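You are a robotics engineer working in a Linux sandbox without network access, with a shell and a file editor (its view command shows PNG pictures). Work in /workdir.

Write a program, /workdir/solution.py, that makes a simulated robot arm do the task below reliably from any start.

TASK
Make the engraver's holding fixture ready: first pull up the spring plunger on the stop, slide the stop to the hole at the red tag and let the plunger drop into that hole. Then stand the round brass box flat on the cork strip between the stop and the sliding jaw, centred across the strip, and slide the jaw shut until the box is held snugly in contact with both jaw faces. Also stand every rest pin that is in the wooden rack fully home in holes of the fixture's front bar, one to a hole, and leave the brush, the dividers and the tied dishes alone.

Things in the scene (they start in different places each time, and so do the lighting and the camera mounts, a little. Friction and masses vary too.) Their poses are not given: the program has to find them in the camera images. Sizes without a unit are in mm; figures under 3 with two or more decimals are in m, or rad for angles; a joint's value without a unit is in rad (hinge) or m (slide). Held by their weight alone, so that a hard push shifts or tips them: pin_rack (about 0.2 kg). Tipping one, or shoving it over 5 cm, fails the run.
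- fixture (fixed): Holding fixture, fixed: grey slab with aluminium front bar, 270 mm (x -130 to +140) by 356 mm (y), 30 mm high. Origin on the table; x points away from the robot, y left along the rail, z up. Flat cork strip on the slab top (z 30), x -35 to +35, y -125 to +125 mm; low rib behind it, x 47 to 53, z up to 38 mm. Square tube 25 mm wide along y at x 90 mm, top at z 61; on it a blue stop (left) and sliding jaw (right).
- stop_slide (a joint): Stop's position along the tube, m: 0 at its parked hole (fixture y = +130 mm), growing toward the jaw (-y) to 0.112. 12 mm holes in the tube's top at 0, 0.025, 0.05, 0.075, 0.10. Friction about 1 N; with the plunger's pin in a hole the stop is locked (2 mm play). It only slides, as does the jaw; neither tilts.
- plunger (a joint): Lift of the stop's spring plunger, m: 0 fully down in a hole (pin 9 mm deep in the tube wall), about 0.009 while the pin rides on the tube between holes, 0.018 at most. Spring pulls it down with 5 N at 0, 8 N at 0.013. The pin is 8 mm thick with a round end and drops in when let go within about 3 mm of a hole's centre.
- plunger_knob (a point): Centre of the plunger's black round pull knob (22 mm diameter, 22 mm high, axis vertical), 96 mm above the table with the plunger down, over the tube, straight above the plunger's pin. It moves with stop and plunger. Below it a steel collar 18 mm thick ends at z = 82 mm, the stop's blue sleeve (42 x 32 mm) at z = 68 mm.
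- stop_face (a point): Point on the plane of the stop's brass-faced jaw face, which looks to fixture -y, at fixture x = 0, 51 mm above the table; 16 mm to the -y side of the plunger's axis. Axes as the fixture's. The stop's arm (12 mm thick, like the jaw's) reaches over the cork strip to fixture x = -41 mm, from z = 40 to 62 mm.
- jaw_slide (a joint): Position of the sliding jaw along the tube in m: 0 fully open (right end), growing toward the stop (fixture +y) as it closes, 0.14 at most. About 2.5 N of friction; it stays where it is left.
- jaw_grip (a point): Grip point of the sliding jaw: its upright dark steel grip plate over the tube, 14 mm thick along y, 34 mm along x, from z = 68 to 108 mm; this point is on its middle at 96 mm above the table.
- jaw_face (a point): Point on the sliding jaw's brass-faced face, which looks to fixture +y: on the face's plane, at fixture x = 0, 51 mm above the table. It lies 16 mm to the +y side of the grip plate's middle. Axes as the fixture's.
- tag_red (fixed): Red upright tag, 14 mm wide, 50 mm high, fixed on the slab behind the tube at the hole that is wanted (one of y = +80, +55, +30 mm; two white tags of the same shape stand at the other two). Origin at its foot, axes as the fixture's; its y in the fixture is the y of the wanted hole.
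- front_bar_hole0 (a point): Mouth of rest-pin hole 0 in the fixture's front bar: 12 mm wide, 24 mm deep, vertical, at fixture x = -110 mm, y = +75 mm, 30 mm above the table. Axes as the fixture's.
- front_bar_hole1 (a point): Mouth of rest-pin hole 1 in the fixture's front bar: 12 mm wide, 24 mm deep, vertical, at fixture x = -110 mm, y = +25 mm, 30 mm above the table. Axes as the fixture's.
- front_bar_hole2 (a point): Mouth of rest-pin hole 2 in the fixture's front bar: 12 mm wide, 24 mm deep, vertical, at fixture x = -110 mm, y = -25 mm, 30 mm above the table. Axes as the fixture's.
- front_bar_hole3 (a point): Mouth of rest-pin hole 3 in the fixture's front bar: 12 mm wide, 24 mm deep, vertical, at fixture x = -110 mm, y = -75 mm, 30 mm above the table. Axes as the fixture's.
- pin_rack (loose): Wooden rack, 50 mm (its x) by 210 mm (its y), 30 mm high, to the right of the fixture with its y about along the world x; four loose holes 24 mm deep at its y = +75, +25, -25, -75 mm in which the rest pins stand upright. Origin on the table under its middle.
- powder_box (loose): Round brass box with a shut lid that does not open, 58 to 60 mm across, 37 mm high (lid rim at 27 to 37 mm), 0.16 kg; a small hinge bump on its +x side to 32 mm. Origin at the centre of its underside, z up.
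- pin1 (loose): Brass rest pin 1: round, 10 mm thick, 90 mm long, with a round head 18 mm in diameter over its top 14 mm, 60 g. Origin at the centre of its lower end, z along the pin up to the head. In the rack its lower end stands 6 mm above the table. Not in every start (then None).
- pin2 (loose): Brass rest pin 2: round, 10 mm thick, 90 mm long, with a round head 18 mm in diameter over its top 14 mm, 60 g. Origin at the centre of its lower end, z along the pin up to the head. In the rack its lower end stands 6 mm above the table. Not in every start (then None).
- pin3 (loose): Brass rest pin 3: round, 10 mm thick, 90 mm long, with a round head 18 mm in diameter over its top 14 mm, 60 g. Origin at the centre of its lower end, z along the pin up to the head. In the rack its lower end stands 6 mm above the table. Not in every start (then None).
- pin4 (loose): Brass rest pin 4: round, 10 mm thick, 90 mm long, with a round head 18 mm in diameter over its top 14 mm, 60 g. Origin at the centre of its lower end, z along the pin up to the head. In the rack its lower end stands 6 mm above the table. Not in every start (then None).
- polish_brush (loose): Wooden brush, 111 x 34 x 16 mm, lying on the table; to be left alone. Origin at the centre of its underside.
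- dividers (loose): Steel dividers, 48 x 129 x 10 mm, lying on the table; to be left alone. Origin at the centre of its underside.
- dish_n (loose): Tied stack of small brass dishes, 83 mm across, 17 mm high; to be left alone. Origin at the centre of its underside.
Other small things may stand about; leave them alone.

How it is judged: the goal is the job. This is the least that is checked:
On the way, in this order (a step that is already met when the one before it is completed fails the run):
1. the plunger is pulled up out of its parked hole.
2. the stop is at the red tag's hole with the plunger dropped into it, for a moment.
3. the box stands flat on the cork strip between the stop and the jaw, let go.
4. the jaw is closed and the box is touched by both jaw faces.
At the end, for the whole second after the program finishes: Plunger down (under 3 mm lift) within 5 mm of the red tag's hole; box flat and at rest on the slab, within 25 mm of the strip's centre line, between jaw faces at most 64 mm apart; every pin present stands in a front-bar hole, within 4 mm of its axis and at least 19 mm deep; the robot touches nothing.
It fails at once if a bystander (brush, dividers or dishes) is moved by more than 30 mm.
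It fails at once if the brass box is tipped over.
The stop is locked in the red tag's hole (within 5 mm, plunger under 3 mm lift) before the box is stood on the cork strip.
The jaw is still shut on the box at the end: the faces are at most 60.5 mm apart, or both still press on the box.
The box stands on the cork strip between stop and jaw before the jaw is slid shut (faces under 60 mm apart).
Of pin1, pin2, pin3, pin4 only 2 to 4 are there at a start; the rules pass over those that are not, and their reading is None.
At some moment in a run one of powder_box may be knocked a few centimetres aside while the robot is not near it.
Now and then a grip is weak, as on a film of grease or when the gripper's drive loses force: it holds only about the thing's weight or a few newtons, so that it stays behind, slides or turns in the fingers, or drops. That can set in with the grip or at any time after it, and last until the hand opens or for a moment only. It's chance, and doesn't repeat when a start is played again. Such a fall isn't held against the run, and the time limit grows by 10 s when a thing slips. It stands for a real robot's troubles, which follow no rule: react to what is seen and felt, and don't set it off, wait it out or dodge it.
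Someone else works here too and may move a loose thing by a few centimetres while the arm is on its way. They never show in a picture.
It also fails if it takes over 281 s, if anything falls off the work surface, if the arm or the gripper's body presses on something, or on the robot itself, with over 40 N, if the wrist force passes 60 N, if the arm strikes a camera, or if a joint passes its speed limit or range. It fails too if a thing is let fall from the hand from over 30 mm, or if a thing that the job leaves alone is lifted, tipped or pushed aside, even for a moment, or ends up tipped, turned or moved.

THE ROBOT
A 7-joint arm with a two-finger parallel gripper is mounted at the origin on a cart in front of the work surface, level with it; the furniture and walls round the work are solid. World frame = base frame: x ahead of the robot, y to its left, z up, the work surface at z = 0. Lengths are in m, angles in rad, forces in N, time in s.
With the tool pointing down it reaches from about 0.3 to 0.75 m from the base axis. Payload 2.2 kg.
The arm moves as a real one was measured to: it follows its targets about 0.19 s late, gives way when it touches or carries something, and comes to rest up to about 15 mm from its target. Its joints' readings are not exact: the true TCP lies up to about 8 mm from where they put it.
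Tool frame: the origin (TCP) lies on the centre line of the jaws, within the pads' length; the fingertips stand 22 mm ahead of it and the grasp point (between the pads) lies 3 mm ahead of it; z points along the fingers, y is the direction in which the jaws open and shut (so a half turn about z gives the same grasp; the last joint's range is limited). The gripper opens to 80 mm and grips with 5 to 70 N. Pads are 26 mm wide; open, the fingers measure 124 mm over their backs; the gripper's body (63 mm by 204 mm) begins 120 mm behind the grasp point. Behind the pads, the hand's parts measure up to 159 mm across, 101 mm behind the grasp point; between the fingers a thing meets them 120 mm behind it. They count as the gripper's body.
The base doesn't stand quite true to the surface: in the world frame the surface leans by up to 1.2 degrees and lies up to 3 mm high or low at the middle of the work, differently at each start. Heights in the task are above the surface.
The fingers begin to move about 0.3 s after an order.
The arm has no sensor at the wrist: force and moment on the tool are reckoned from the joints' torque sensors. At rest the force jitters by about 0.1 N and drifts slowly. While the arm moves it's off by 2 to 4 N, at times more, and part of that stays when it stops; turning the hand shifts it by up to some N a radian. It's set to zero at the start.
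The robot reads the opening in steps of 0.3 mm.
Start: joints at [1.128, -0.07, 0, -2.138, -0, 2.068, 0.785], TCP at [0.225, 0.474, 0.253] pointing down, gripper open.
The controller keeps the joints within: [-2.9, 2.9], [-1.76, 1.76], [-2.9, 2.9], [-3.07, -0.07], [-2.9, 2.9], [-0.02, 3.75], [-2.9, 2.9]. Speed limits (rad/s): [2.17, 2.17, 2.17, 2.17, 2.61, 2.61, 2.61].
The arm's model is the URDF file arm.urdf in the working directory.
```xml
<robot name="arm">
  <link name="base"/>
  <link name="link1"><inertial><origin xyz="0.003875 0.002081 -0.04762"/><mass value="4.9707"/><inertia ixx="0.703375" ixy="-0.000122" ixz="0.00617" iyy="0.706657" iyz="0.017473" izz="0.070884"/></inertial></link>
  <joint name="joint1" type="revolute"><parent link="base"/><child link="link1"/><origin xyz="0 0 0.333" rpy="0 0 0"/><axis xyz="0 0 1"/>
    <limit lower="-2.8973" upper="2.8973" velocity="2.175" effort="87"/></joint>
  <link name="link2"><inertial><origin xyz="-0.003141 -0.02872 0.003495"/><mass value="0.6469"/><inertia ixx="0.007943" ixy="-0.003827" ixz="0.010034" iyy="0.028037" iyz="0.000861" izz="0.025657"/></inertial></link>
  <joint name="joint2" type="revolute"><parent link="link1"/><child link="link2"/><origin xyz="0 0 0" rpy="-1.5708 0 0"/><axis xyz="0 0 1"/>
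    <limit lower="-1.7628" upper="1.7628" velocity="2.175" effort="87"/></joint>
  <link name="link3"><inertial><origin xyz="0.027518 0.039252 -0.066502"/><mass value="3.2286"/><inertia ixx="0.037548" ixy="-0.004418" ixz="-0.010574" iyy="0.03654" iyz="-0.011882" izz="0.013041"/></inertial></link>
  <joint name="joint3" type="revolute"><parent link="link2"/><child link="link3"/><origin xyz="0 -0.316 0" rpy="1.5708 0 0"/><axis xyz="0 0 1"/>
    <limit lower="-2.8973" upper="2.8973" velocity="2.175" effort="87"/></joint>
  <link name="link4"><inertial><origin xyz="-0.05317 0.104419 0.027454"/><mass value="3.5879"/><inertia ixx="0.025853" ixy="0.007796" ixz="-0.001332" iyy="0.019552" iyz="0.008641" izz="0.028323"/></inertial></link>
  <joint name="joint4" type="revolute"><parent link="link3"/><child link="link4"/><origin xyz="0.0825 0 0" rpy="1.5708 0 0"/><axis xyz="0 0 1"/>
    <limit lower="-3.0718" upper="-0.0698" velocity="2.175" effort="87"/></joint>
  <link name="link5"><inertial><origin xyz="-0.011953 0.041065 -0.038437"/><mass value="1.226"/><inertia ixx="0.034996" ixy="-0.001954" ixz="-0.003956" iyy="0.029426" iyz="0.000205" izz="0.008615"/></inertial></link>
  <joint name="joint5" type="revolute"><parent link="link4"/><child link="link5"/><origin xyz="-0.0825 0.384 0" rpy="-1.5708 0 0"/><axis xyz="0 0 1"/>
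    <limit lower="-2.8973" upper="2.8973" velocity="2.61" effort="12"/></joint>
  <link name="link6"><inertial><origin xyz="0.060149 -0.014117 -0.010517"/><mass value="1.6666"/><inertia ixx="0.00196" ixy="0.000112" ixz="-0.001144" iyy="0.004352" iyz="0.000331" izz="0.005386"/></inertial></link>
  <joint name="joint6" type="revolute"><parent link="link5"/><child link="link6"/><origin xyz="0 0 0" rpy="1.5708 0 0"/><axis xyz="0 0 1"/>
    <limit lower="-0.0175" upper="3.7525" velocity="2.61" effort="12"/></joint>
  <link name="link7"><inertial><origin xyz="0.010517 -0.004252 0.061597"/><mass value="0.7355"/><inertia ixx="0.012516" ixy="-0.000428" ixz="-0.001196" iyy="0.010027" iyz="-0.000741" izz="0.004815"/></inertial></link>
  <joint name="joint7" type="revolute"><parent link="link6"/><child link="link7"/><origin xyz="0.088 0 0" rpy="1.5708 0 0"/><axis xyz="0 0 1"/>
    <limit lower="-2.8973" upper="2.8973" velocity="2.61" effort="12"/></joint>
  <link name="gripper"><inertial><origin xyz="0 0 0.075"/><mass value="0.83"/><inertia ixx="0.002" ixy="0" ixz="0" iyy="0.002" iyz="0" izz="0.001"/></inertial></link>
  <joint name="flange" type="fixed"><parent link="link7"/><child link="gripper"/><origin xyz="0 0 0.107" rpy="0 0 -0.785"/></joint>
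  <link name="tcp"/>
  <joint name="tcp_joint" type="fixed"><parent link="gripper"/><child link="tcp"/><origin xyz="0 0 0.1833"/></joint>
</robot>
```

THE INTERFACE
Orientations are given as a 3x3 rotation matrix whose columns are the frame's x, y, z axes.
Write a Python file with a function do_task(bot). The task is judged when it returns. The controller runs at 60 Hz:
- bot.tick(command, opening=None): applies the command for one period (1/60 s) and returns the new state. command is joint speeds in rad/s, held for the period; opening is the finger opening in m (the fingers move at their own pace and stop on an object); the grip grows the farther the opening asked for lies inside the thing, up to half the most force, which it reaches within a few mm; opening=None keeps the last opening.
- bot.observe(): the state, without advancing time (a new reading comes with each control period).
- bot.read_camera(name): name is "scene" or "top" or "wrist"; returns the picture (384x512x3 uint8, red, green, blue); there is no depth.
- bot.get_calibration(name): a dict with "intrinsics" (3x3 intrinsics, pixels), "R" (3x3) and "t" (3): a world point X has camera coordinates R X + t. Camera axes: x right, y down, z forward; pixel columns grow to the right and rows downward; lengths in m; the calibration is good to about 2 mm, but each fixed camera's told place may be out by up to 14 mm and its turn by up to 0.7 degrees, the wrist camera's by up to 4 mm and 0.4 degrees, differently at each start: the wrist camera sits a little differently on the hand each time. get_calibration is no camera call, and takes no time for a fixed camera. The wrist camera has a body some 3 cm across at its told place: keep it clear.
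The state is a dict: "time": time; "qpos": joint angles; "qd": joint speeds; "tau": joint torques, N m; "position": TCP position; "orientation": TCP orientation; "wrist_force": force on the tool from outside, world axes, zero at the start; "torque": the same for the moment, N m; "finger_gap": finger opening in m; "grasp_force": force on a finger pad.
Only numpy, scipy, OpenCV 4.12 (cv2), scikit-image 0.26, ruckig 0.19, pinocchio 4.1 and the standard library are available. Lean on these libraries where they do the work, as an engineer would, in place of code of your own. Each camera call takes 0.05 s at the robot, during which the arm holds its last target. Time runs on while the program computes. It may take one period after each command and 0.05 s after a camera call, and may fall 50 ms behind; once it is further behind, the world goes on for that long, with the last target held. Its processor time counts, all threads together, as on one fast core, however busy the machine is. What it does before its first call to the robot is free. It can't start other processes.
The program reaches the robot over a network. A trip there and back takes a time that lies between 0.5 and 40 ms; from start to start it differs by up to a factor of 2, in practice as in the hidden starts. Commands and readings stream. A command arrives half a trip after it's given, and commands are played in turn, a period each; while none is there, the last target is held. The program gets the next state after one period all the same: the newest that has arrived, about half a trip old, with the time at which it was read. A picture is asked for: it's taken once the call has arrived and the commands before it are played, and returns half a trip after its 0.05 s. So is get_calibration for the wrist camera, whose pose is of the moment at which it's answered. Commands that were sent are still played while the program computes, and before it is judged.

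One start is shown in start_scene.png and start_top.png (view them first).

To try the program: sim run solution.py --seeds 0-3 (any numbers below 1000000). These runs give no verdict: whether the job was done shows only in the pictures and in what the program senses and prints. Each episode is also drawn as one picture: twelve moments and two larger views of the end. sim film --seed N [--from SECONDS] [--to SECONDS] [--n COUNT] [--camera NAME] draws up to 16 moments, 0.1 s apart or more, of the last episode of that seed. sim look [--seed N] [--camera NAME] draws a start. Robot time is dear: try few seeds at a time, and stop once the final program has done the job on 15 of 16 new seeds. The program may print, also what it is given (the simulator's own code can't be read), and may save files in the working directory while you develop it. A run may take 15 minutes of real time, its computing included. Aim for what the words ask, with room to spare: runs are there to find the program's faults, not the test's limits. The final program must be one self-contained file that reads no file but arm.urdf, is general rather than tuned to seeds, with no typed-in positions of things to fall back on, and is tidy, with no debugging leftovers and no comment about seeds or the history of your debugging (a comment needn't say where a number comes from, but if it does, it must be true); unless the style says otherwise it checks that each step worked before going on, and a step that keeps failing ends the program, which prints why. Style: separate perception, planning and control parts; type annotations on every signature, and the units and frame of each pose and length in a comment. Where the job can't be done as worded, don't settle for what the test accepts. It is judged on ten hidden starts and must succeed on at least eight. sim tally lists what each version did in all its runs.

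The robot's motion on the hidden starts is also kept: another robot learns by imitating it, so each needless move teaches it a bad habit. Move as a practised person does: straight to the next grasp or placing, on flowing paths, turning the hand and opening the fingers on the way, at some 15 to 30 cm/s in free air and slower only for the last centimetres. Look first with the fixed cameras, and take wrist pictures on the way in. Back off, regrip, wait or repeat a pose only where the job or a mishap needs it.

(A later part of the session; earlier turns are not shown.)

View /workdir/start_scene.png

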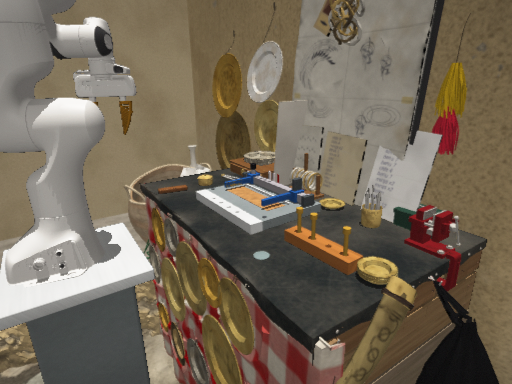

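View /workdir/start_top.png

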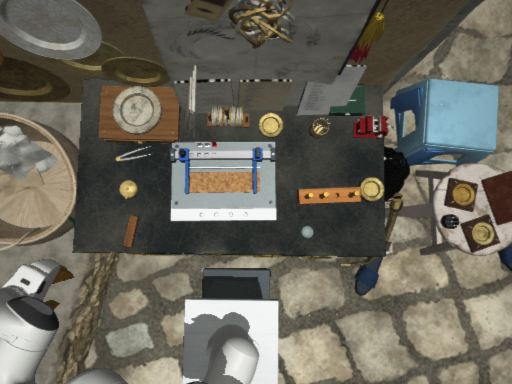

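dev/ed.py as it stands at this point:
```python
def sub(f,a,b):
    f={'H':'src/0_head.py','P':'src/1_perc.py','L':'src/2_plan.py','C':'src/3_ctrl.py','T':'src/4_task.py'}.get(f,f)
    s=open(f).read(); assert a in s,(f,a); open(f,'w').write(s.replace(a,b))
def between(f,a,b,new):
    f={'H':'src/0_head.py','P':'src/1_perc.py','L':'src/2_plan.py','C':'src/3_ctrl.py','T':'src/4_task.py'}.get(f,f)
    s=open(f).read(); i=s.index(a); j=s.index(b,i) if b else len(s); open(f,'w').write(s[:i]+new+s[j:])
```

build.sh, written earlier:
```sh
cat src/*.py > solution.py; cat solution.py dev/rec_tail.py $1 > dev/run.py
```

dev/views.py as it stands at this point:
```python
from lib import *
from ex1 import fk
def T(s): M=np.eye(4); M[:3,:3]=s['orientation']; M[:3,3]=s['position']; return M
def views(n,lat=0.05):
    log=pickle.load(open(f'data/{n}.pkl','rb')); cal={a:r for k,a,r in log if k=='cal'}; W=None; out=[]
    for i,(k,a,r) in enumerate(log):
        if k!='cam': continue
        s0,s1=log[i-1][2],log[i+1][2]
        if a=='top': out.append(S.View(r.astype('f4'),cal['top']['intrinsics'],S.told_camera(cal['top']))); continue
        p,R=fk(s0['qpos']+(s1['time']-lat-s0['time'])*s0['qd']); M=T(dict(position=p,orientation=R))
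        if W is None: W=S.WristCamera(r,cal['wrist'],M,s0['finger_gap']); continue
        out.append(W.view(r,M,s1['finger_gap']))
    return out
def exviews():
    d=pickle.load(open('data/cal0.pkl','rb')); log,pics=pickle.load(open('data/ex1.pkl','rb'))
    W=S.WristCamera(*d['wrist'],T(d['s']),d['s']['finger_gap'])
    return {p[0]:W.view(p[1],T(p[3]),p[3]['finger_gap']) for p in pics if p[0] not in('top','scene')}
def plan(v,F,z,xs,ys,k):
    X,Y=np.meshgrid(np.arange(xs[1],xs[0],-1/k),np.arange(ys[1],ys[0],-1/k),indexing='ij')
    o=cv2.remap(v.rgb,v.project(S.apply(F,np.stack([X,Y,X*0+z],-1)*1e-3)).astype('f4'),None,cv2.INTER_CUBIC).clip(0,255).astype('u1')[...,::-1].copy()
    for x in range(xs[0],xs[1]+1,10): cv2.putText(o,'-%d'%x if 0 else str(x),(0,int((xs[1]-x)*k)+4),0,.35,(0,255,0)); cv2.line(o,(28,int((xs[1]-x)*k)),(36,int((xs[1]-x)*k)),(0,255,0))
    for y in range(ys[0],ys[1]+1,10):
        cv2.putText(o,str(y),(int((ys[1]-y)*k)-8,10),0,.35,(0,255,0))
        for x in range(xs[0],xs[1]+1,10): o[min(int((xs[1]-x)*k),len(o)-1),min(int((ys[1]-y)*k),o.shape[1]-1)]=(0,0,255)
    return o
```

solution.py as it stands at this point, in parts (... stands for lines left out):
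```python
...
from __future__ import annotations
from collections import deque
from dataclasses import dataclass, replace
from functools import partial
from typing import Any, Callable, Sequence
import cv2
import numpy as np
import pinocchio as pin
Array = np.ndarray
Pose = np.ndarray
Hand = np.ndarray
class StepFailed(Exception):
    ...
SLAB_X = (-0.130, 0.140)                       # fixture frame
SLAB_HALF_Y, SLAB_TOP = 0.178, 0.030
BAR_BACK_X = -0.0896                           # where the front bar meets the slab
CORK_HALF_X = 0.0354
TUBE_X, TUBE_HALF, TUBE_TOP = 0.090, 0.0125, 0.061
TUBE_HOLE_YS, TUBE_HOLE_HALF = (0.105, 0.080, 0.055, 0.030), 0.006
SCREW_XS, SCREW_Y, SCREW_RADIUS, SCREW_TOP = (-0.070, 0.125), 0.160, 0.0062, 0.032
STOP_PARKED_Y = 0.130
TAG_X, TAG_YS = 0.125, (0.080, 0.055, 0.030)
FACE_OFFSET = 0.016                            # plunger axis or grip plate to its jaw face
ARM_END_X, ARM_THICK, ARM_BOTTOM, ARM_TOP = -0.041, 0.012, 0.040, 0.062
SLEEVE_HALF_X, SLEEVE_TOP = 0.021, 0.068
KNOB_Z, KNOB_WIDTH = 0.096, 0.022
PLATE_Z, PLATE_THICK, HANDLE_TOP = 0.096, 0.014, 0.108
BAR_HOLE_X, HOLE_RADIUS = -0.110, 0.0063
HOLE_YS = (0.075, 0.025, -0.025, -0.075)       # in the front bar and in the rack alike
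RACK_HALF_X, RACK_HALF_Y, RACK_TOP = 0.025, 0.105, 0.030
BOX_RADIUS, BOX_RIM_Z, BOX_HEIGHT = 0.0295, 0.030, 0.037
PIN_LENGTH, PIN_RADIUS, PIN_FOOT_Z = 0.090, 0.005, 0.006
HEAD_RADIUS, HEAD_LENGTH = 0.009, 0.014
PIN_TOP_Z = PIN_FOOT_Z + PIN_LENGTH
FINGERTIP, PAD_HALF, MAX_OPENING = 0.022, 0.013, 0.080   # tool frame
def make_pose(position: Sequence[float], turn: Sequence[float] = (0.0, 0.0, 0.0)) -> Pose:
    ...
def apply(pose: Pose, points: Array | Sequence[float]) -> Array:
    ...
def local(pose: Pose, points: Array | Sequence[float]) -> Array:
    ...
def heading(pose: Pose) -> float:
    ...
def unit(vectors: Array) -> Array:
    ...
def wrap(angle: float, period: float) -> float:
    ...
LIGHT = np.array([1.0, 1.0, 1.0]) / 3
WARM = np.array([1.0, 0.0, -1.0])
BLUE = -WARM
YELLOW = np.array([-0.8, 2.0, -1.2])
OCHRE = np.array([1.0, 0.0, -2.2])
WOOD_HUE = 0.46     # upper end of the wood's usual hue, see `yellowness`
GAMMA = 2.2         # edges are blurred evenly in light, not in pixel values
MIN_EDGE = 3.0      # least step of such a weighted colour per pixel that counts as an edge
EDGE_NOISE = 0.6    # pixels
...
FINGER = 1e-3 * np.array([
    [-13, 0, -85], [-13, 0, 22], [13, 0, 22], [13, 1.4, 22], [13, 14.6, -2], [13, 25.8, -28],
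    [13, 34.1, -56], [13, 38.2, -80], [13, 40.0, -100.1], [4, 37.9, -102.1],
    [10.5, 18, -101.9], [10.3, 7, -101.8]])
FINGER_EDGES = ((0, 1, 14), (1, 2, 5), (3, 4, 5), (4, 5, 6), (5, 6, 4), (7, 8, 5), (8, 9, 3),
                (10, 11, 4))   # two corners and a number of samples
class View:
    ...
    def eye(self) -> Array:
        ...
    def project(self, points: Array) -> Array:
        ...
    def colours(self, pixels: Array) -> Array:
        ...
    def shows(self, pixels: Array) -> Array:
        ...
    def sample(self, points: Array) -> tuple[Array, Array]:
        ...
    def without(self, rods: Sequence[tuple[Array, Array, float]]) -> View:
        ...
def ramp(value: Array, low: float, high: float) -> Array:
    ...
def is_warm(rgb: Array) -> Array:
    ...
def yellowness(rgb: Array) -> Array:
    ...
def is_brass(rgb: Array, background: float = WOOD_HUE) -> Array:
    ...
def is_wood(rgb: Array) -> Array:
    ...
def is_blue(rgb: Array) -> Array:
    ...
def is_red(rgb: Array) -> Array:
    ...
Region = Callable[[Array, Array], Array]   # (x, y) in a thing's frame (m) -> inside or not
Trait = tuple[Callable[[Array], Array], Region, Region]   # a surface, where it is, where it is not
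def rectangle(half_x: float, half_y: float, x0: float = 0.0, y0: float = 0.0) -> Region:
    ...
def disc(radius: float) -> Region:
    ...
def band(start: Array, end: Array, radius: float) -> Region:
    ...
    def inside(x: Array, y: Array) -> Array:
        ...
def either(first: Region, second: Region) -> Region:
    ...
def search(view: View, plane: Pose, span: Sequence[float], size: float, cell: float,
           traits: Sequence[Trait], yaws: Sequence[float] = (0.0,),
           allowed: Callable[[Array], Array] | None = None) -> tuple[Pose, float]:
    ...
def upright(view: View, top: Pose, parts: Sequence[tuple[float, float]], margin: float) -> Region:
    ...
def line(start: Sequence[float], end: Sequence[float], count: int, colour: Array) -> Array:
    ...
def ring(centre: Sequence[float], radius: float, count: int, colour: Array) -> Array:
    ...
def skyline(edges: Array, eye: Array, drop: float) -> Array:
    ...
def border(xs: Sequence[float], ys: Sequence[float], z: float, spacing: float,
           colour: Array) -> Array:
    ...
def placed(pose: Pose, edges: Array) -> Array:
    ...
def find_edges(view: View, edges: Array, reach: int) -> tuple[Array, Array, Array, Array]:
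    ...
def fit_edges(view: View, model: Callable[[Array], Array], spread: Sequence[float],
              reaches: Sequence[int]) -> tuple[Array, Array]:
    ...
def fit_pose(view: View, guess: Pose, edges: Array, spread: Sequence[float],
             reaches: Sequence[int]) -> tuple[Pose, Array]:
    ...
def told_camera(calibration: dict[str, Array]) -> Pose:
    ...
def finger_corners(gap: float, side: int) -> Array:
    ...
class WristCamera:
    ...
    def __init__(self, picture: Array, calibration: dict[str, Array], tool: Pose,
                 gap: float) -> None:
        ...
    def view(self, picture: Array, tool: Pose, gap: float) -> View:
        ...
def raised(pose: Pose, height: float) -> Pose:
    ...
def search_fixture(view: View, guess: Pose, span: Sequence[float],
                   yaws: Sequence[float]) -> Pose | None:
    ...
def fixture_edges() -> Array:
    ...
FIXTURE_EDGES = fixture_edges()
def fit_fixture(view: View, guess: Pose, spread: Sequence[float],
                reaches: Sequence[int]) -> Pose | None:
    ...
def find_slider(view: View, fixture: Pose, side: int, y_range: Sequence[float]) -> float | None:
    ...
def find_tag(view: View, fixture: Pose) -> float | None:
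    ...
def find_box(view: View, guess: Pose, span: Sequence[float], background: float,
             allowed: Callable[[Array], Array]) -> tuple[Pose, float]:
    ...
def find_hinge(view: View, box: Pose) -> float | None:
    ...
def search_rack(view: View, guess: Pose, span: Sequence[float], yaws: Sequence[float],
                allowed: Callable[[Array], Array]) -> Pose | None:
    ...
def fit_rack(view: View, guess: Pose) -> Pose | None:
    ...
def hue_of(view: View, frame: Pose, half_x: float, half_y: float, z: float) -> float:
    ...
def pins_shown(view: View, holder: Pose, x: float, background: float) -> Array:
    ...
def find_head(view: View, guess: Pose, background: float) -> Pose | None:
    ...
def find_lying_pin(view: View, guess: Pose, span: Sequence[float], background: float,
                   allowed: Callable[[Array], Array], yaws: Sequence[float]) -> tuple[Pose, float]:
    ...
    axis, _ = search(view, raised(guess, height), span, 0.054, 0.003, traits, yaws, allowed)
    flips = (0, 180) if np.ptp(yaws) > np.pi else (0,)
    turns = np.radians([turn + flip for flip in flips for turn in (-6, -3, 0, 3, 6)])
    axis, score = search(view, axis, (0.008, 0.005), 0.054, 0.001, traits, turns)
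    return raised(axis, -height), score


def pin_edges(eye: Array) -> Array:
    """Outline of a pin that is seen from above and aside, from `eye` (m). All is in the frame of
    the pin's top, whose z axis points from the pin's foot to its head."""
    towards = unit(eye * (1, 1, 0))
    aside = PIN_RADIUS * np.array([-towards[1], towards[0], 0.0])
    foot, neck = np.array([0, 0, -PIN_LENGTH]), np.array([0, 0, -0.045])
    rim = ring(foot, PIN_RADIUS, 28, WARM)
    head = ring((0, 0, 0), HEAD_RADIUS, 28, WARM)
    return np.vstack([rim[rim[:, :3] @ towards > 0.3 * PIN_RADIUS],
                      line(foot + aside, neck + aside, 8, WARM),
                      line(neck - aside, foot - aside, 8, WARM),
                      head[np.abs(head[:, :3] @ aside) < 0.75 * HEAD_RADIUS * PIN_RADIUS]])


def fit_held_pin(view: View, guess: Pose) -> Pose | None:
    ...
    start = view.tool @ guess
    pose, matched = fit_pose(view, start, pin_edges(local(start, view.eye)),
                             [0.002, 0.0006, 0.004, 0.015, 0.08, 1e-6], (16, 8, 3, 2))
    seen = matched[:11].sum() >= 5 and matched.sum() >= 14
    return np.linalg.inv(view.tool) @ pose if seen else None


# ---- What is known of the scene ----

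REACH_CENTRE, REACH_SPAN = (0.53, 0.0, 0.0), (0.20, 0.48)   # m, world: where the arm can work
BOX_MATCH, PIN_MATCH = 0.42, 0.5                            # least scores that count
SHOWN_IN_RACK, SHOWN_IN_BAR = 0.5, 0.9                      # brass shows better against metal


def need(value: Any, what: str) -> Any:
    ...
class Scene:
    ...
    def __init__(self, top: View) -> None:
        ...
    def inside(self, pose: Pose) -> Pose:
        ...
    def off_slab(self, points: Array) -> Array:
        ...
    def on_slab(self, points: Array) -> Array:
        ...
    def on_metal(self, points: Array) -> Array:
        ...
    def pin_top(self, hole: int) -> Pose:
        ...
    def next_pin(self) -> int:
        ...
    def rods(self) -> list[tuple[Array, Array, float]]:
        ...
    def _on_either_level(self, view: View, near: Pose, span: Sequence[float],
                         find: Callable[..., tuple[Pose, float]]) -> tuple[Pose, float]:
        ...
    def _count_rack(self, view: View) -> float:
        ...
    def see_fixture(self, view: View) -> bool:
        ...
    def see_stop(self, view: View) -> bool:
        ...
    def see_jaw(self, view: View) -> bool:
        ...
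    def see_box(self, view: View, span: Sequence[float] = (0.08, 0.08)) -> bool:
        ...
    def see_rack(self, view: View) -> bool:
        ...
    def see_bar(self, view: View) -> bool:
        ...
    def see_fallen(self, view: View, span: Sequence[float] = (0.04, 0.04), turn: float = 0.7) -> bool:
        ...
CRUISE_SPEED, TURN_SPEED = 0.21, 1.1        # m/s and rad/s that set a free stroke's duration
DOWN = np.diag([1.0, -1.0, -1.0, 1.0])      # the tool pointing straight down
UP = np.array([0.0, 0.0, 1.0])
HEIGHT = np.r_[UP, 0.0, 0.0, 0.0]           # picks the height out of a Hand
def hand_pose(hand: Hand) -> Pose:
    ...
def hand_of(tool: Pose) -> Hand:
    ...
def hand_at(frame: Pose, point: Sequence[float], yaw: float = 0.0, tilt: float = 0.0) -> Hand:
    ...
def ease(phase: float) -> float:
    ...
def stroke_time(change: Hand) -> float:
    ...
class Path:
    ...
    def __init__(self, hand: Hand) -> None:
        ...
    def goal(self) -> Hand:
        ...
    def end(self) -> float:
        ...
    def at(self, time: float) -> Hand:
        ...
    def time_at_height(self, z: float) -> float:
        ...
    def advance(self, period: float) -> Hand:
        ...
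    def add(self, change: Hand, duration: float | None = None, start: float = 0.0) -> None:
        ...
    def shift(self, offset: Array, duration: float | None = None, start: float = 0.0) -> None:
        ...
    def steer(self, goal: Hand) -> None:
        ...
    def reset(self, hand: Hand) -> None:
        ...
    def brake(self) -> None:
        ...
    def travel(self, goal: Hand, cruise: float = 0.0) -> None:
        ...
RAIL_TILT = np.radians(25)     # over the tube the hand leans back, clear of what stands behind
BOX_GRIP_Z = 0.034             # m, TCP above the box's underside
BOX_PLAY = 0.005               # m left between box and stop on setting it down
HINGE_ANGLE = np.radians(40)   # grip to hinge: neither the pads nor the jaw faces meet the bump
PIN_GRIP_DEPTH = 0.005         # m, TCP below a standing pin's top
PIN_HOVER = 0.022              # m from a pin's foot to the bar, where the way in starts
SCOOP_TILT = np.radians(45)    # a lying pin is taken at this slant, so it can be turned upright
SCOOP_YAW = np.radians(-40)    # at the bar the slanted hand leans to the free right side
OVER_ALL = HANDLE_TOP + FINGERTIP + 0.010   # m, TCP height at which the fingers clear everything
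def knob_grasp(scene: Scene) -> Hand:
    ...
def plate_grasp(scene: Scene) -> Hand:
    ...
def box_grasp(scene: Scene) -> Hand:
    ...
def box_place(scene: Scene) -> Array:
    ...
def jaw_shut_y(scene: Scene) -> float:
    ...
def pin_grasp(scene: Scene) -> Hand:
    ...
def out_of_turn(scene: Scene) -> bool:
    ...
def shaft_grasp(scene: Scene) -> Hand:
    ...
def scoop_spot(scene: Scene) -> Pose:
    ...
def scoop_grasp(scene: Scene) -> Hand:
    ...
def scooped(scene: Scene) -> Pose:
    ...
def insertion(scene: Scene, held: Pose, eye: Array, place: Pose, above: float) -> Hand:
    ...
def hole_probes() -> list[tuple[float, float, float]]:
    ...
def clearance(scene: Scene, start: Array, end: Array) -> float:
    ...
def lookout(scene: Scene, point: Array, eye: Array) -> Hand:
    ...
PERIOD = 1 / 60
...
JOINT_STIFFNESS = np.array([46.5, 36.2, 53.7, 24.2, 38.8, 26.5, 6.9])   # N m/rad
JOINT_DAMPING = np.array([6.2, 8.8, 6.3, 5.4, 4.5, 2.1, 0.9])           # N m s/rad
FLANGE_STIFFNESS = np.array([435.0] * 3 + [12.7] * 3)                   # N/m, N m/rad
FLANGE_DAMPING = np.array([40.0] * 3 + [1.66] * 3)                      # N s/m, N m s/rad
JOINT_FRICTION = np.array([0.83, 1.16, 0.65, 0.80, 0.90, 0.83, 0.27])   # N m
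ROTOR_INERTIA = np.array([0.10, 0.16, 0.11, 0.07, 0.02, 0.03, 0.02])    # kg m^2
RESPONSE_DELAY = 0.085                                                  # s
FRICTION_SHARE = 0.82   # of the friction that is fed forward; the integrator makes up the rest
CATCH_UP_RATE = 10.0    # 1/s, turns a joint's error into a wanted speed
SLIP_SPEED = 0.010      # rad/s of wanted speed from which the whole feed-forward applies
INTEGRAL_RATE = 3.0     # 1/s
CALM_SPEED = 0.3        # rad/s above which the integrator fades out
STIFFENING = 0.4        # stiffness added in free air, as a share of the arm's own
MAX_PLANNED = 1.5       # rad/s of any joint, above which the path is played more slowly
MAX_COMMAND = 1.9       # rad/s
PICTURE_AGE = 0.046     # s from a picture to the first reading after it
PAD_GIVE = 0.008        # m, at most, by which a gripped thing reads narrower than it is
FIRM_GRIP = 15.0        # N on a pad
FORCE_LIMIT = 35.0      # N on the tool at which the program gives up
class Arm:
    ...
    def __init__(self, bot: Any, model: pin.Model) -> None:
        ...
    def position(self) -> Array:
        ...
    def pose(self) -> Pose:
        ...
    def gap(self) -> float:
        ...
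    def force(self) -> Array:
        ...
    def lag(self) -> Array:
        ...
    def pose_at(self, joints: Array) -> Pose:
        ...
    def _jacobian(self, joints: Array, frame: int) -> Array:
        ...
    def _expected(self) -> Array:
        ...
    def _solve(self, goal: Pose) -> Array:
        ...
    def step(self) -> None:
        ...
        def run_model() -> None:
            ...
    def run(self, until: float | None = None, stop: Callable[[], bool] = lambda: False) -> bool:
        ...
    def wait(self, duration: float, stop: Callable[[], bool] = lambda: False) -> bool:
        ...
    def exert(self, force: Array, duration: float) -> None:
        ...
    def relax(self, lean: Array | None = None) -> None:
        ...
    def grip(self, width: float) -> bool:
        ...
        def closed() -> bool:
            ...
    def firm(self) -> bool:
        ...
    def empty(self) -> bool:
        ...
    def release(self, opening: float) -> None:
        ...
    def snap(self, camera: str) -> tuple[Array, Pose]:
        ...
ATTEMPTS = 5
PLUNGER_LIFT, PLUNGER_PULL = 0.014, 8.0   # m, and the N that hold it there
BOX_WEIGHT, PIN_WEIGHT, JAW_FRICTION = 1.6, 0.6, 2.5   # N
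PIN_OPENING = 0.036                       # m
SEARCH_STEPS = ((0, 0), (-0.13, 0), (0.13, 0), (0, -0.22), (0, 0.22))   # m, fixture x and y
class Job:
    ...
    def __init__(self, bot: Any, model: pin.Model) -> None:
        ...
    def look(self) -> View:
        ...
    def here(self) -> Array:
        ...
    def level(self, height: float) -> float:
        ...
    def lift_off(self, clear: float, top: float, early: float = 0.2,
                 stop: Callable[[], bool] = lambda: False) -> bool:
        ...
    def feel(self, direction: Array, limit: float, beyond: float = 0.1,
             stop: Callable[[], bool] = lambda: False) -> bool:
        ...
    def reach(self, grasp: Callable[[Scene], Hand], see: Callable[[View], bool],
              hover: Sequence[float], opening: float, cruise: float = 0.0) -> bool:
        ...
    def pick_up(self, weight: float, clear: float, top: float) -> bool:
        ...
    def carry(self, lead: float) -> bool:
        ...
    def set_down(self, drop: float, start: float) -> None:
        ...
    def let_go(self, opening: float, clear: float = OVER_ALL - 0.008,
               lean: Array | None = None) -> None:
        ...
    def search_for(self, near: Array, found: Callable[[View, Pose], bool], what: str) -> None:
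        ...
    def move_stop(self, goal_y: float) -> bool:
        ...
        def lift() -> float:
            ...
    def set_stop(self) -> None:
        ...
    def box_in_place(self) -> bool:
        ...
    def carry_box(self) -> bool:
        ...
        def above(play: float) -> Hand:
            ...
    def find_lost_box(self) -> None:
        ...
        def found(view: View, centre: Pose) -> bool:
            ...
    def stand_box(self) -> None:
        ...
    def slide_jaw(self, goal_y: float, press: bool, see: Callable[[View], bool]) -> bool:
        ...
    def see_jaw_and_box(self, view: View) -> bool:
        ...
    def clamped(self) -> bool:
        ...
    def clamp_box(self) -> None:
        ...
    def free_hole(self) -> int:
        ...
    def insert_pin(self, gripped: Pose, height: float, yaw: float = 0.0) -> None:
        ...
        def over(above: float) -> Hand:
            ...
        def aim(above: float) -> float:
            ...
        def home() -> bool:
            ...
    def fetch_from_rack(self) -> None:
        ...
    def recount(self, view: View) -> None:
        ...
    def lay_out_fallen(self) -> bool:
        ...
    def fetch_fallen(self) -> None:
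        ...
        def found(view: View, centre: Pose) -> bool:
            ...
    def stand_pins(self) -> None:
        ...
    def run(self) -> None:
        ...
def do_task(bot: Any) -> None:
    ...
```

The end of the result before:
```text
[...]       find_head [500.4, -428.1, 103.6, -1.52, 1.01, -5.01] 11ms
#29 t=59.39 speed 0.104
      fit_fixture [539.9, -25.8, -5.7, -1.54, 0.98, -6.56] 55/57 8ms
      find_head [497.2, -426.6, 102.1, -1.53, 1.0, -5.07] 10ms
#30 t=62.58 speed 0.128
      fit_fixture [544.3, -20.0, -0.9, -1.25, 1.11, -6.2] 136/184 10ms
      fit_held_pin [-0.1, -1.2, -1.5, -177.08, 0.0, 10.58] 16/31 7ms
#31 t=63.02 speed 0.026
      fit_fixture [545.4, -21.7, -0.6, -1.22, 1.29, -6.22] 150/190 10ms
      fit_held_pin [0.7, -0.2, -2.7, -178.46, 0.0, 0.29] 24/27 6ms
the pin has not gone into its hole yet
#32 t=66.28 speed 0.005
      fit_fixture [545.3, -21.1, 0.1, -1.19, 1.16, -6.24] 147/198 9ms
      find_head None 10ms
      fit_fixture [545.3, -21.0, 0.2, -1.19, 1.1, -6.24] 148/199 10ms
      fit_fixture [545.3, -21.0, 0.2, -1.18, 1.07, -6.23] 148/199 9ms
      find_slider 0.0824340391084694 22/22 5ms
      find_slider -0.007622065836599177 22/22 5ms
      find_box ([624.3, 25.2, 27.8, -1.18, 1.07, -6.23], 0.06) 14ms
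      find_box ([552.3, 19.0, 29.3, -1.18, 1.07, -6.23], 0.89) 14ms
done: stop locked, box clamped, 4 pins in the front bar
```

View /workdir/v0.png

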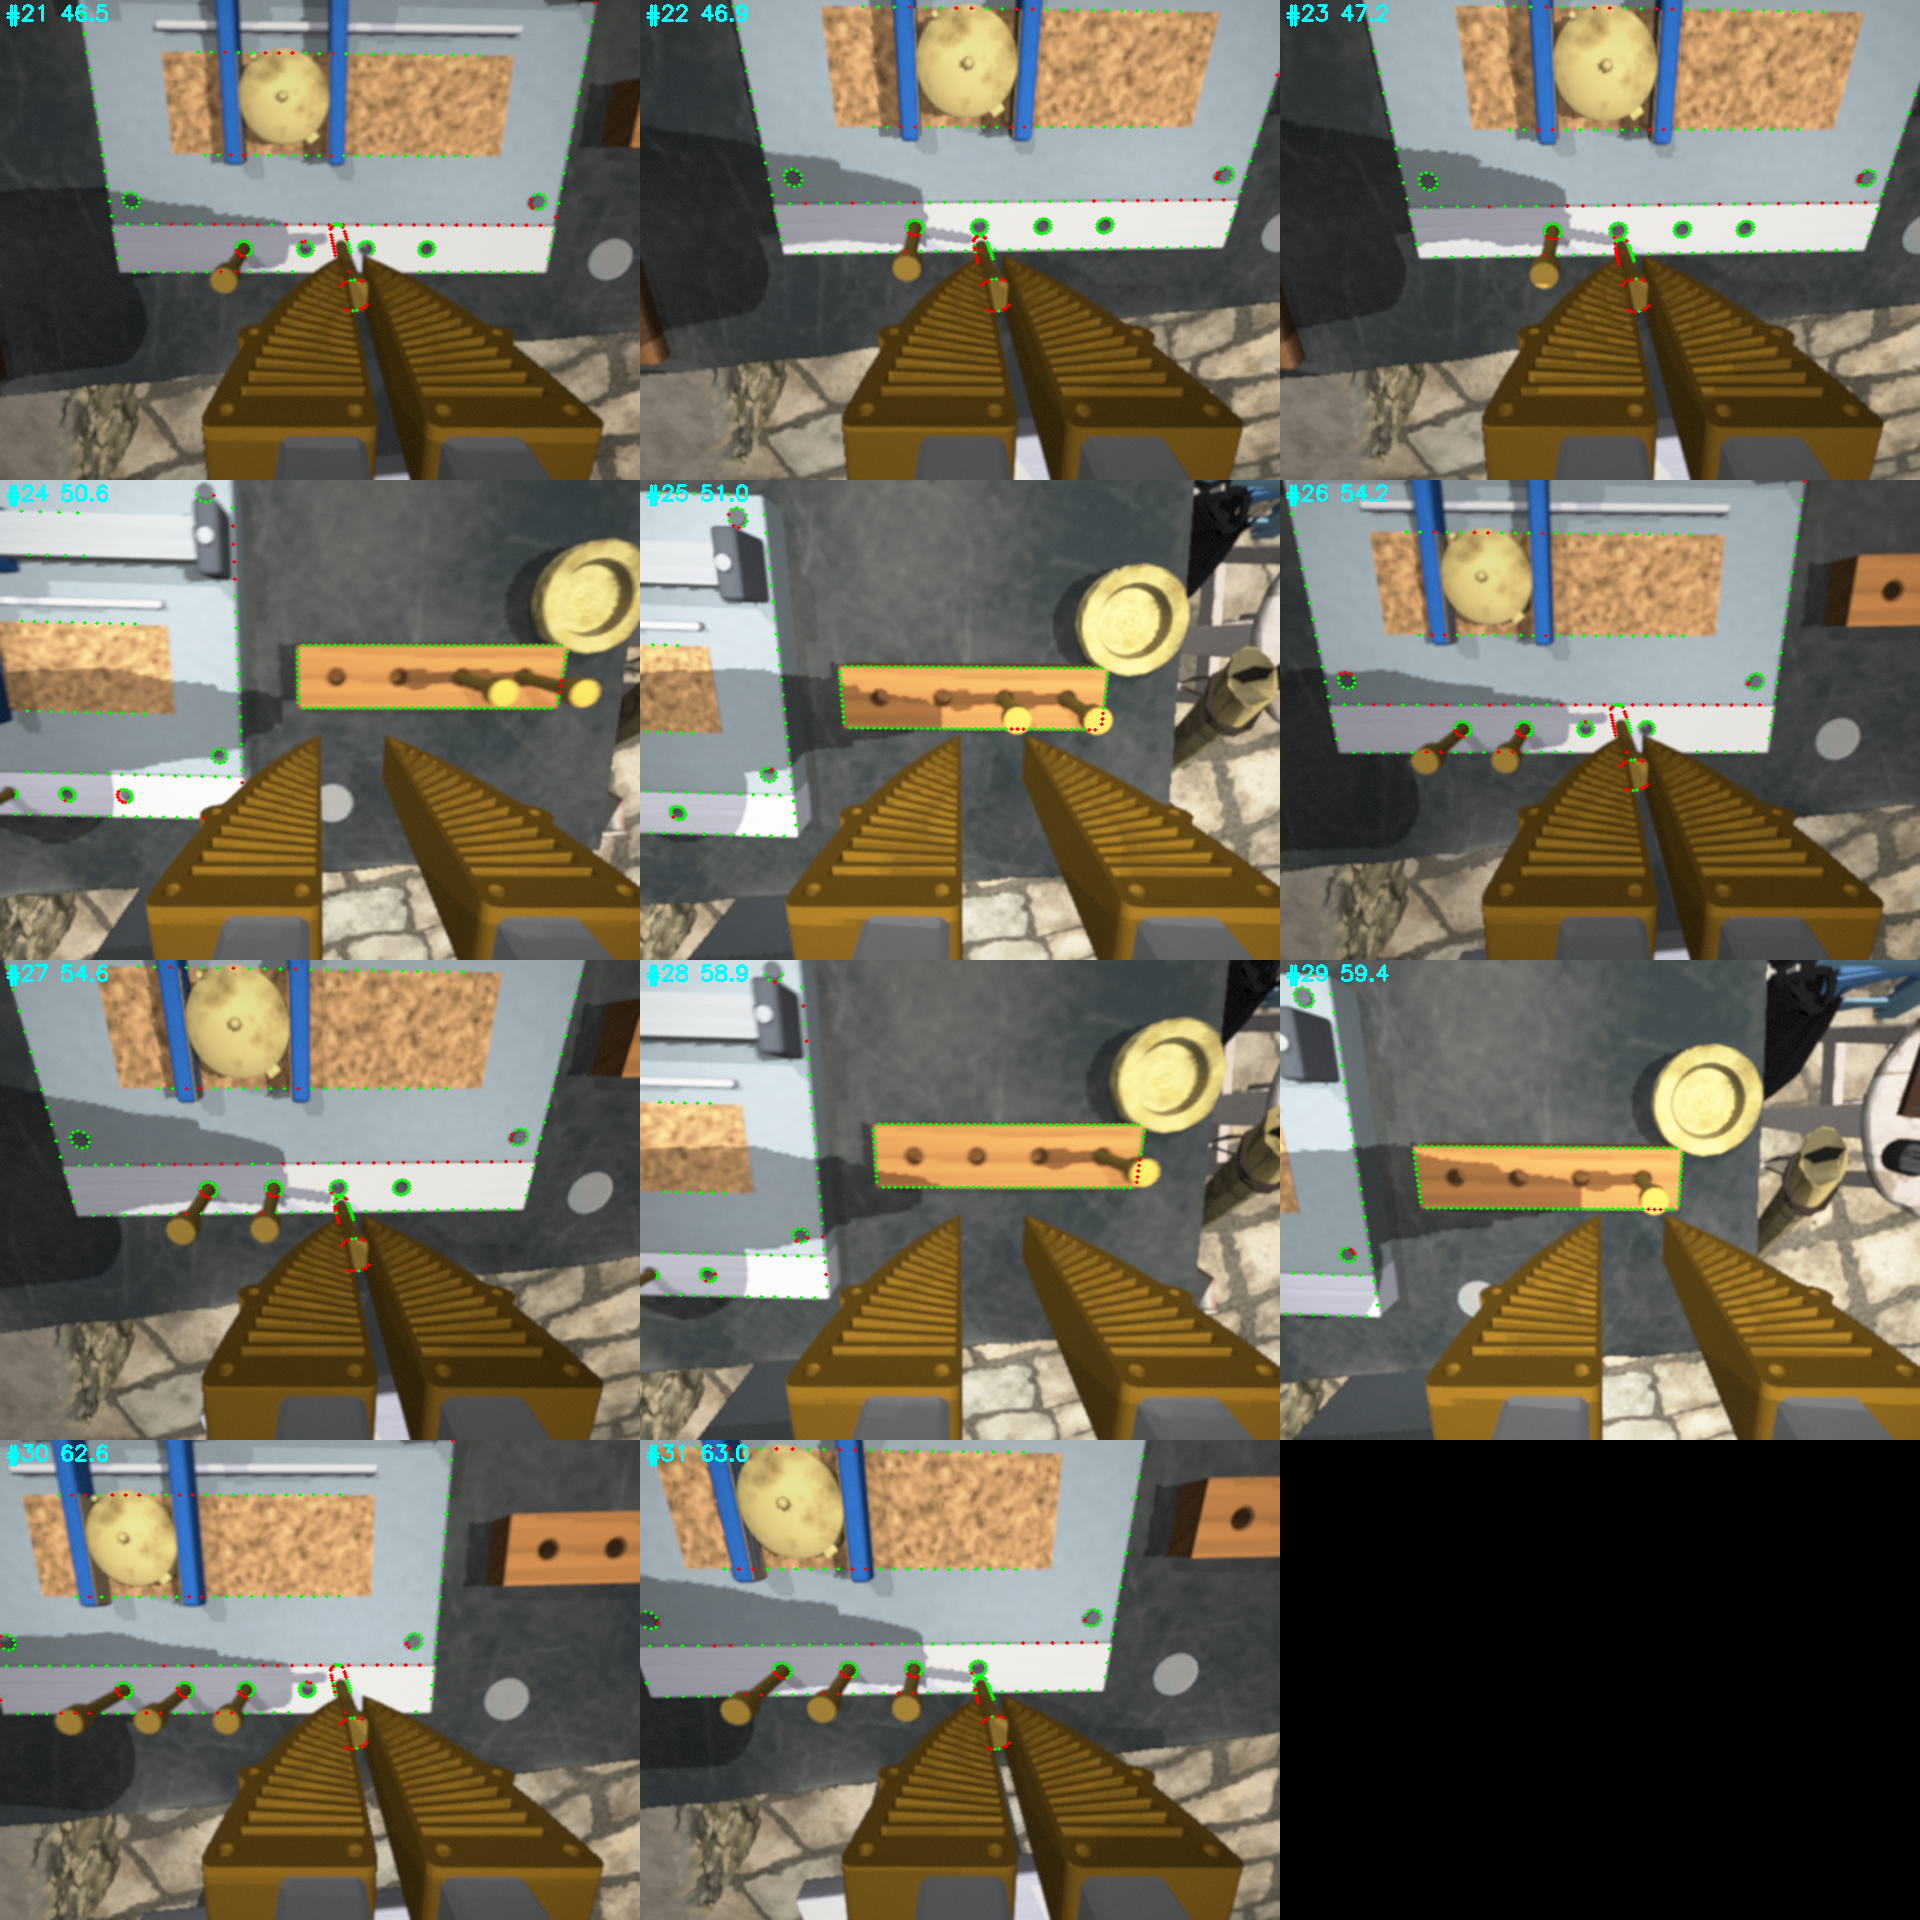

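```bash
cd /workdir && cat > dev/t12.py <<'E'
import sys,io,contextlib,os; sys.path.insert(0,'dev')
from views import *
np.set_printoptions(precision=1,suppress=True,linewidth=200)
def st(n):
    log=pickle.load(open(f'data/{n}.pkl','rb')); return [log[i+1][2] for i,(k,a,r) in enumerate(log) if k=='cam'][1:]
G=S.make_pose((0,0,-.005))@S.DOWN; tiles=[]
for n in 'r22194935 r22764506 r22763095 r23364569 r23364631 r24112096 r24112100'.split():
  V=views(n,.046); last=0; print('\n',n,end='')
  for v,s in zip(V,st(n)):
    if v.tool is None or not(s['grasp_force']>20 and .010<s['finger_gap']<.016 and s['position'][2]>.115): continue
    g=G
    if v.tool[2,2]>-.9:
        sc=type('X',(),dict(fixture=np.eye(4),fallen=np.eye(4))); g=S.scooped(sc)
    if s['time']>last+2.5: print()
    last=s['time']; t=time.time(); h=S.fit_held_pin(v,g); t=time.time()-t
    if h is None: print(' None',end=''); continue
    print('  |',v.project(S.apply(v.tool@h,(0,0,-.09))),'z%.1f'%(S.apply(h,(0,0,-.09))[2]*1e3),'n%d'%CALLS[-1][2].sum(),end='')
print(t)
E
python dev/t12.py | cut -c1-190
PYTHONPATH=dev:$PYTHONPATH python - <<'E'
from ed import *
between('P','def pin_edges(','# ---- What is known','''def pin_edges(eye: Array, colour: Array) -> Array:
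    """Outline of a pin that is seen from above and aside, from `eye` (m). All is in the frame of
    the pin's top, whose z axis points from the pin's foot to its head."""
    towards = unit(eye * (1, 1, 0))
    aside = PIN_RADIUS * np.array([-towards[1], towards[0], 0.0])
    foot, neck = np.array([0, 0, -PIN_LENGTH]), np.array([0, 0, -0.045])
    rim, head = ring(foot, PIN_RADIUS, 28, colour), ring((0, 0, 0), HEAD_RADIUS, 28, WARM)
    return np.vstack([rim[rim[:, :3] @ towards > 0.3 * PIN_RADIUS],
                      line(foot + aside, neck + aside, 8, colour),
                      line(neck - aside, foot - aside, 8, colour),
                      head[np.abs(head[:, :3] @ aside) < 0.75 * HEAD_RADIUS * PIN_RADIUS]])


def fit_held_pin(view: View, guess: Pose) -> Pose | None:
    """Pose in the tool frame of the top of the pin in the hand, given a guess in that frame.
    The pin's y axis is along the tool's, so the pads leave it free along x and z and about y."""
    pose = view.tool @ guess
    eye, spread = local(pose, view.eye), [0.002, 0.0006, 0.003, 0.015, 0.08, 1e-6]
    # First on the warm pixels alone, where the edges of the bar and its holes do not show.
    warm = is_warm(view.rgb)
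    pose, _ = fit_pose(replace(view, rgb=cv2.merge([255 * warm] * 3)), pose, pin_edges(eye, LIGHT),
                       spread, (16, 8, 3))
    # Then finely, with colour weights for which the metal round the foot is a little below zero.
    offsets = np.stack(np.meshgrid(*[np.arange(-12, 13, 2)] * 2), axis=-1)
    around = view.colours(view.project(apply(pose, (0, 0, -PIN_LENGTH))) + offsets)
    red, _, blue = (around ** GAMMA * (1 - is_warm(around))[..., None]).sum(axis=(0, 1)) + 1.0
    pose, matched = fit_pose(view, pose, pin_edges(eye, np.array([1.0, 0.0, -1.15 * red / blue])),
                             spread, (2, 2))
    seen = matched[:11].sum() >= 5 and matched.sum() >= 14
    return np.linalg.inv(view.tool) @ pose if seen else None


''')
sub('P','rgb=cv2.merge([255 * warm] * 3)','rgb=cv2.merge([255 * warm.astype(np.float32)] * 3)')
E
sh dev/build.sh; python dev/t12.py | cut -c1-190
```

```text

 r22194935
  | [275.3 200.6] z87.3 n20  | [275.4 201.1] z87.4 n29
  | [275.2 200.6] z87.8 n24  | [275.3 201.2] z87.6 n27
  | [275.2 200. ] z88.6 n27  | [275.4 200.5] z87.1 n26
 r22764506
  | [273.9 201. ] z87.0 n27  | [274. 201.] z87.4 n27
  | [273.7 203.9] z85.7 n26  | [273.7 204. ] z86.0 n25
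  | [274.6 204.6] z85.9 n25  | [274.7 204.6] z85.8 n24
  | [274.5 204.3] z86.9 n25  | [274.5 204.3] z86.1 n25
 r22763095
  | [274.5 150.9] z71.3 n27  | [274.4 150.8] z77.8 n37  | [274.4 150.9] z77.9 n37  | [274.3 150.9] z77.9 n37  | [274.2 150.8] z77.8 n37  | [274.4 150.7] z77.7 n37  | [274.5 150.7] z77.7 n37 
  | [273.6 200.9] z88.3 n29  | [273.6 200.9] z88.3 n29
  | [274.2 200.7] z88.5 n30  | [274.3 200.8] z88.4 n29
 r23364569
  | [277. 198.] z88.0 n23  | [277.2 198.3] z87.5 n20  | [277.2 198.1] z88.2 n17  | [277.  198.1] z88.3 n23
  | [277.8 197.8] z87.5 n20  | [277.8 197.8] z87.6 n17
 r23364631
  | [273.6 201.8] z84.4 n23  | [273.7 201.8] z84.4 n23
  | [271.8 201.3] z86.4 n25  | [271.9 201.3] z86.0 n24
  | [273.2 201.2] z85.5 n23  | [273.2 201.3] z85.4 n23
  | [272.4 200.2] z87.6 n23  | [272.4 200.2] z86.3 n24  | [272.5 200.1] z86.4 n24  | [272.4 200.4] z86.6 n22
 r24112096
  | [277.  147.6] z82.8 n28  | [276.8 147.2] z78.6 n29
  | [269.3 184.1] z86.4 n15 None  | [272.8 195.6] z86.8 n18
  | [269.4 184.3] z86.3 n16  | [272.3 194.2] z87.3 n19
  | [269.4 184.6] z87.8 n16  | [272.  194.6] z87.3 n24
 r24112100
  | [274.9 152.9] z79.0 n30  | [274.8 152.6] z78.4 n36  | [274.9 152.6] z78.4 n37
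  | [271.7 202.7] z89.0 n29  | [271.9 202.7] z89.3 n28
  | [273.1 203.2] z88.9 n29  | [273.2 203.1] z88.9 n30
  | [272.9 203.6] z88.3 n29  | [273.  203.5] z88.7 n290.007713794708251953

 r22194935
  | [275.2 201.1] z87.0 n27  | [275.2 200.9] z87.9 n29
  | [275. 201.] z87.3 n28  | [275.3 200.8] z88.2 n28
  | [275.1 200.4] z87.8 n29  | [275.3 200.1] z88.5 n26
 r22764506
  | [273.9 201. ] z87.0 n26  | [273.9 200.6] z87.5 n28
  | [273.7 203.9] z85.3 n24  | [273.7 203.7] z86.1 n25
  | [274.7 204.7] z85.1 n23  | [274.7 204.4] z85.7 n24
  | [274.5 204.4] z86.3 n24  | [274.5 203.8] z86.5 n24
 r22763095
  | [274.4 151. ] z77.3 n30  | [274.4 150.8] z77.9 n37  | [274.3 150.7] z77.8 n37  | [274.2 151. ] z78.2 n37  | [274.1 150.4] z77.4 n37  | [274.4 150.9] z77.9 n37  | [274.3 149.7] z76.6 n37 
  | [273.6 200.9] z88.2 n28  | [273.6 200.9] z88.2 n29
  | [274.3 200.7] z88.0 n29  | [274.3 200.8] z88.2 n28
 r23364569
  | [276.9 198.1] z87.2 n27  | [277.4 197.9] z87.4 n24  | [277.1 197.8] z87.2 n25  | [277.3 197.6] z88.1 n27
  | [277.8 197.9] z86.6 n24  | [277.9 197.5] z86.7 n23
 r23364631
  | [273.6 201.9] z84.8 n23  | [273.7 201.8] z85.3 n23
  | [271.8 201.3] z86.9 n25  | [271.9 201.3] z86.8 n25
  | [273.2 201.3] z85.0 n24  | [273.3 201.2] z86.7 n26
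  | [272.4 200.3] z87.4 n25  | [272.5 200.2] z87.2 n25  | [272.6 200.2] z85.8 n24  | [272.5 200.4] z87.0 n25
 r24112096
  | [277.  147.5] z78.0 n27  | [276.8 147.2] z78.4 n29
  | [272.4 195.9] z85.4 n23  | [272.3 196.1] z85.6 n24  | [272.4 196.2] z85.1 n24
  | [272.3 195.6] z85.4 n24  | [272.3 195.5] z85.6 n24
  | [272.1 195.1] z86.0 n24  | [272.1 195.1] z85.3 n25
 r24112100
  | [274.9 152.8] z79.0 n35  | [274.8 152.6] z78.4 n36  | [274.8 152.6] z78.2 n36
  | [271.7 202.7] z88.4 n29  | [271.8 202.7] z88.5 n28
  | [273.2 203.2] z88.7 n29  | [273.2 203.1] z88.8 n29
  | [273.  203.6] z88.1 n28  | [273.1 203.5] z88.5 n290.018372297286987305
```

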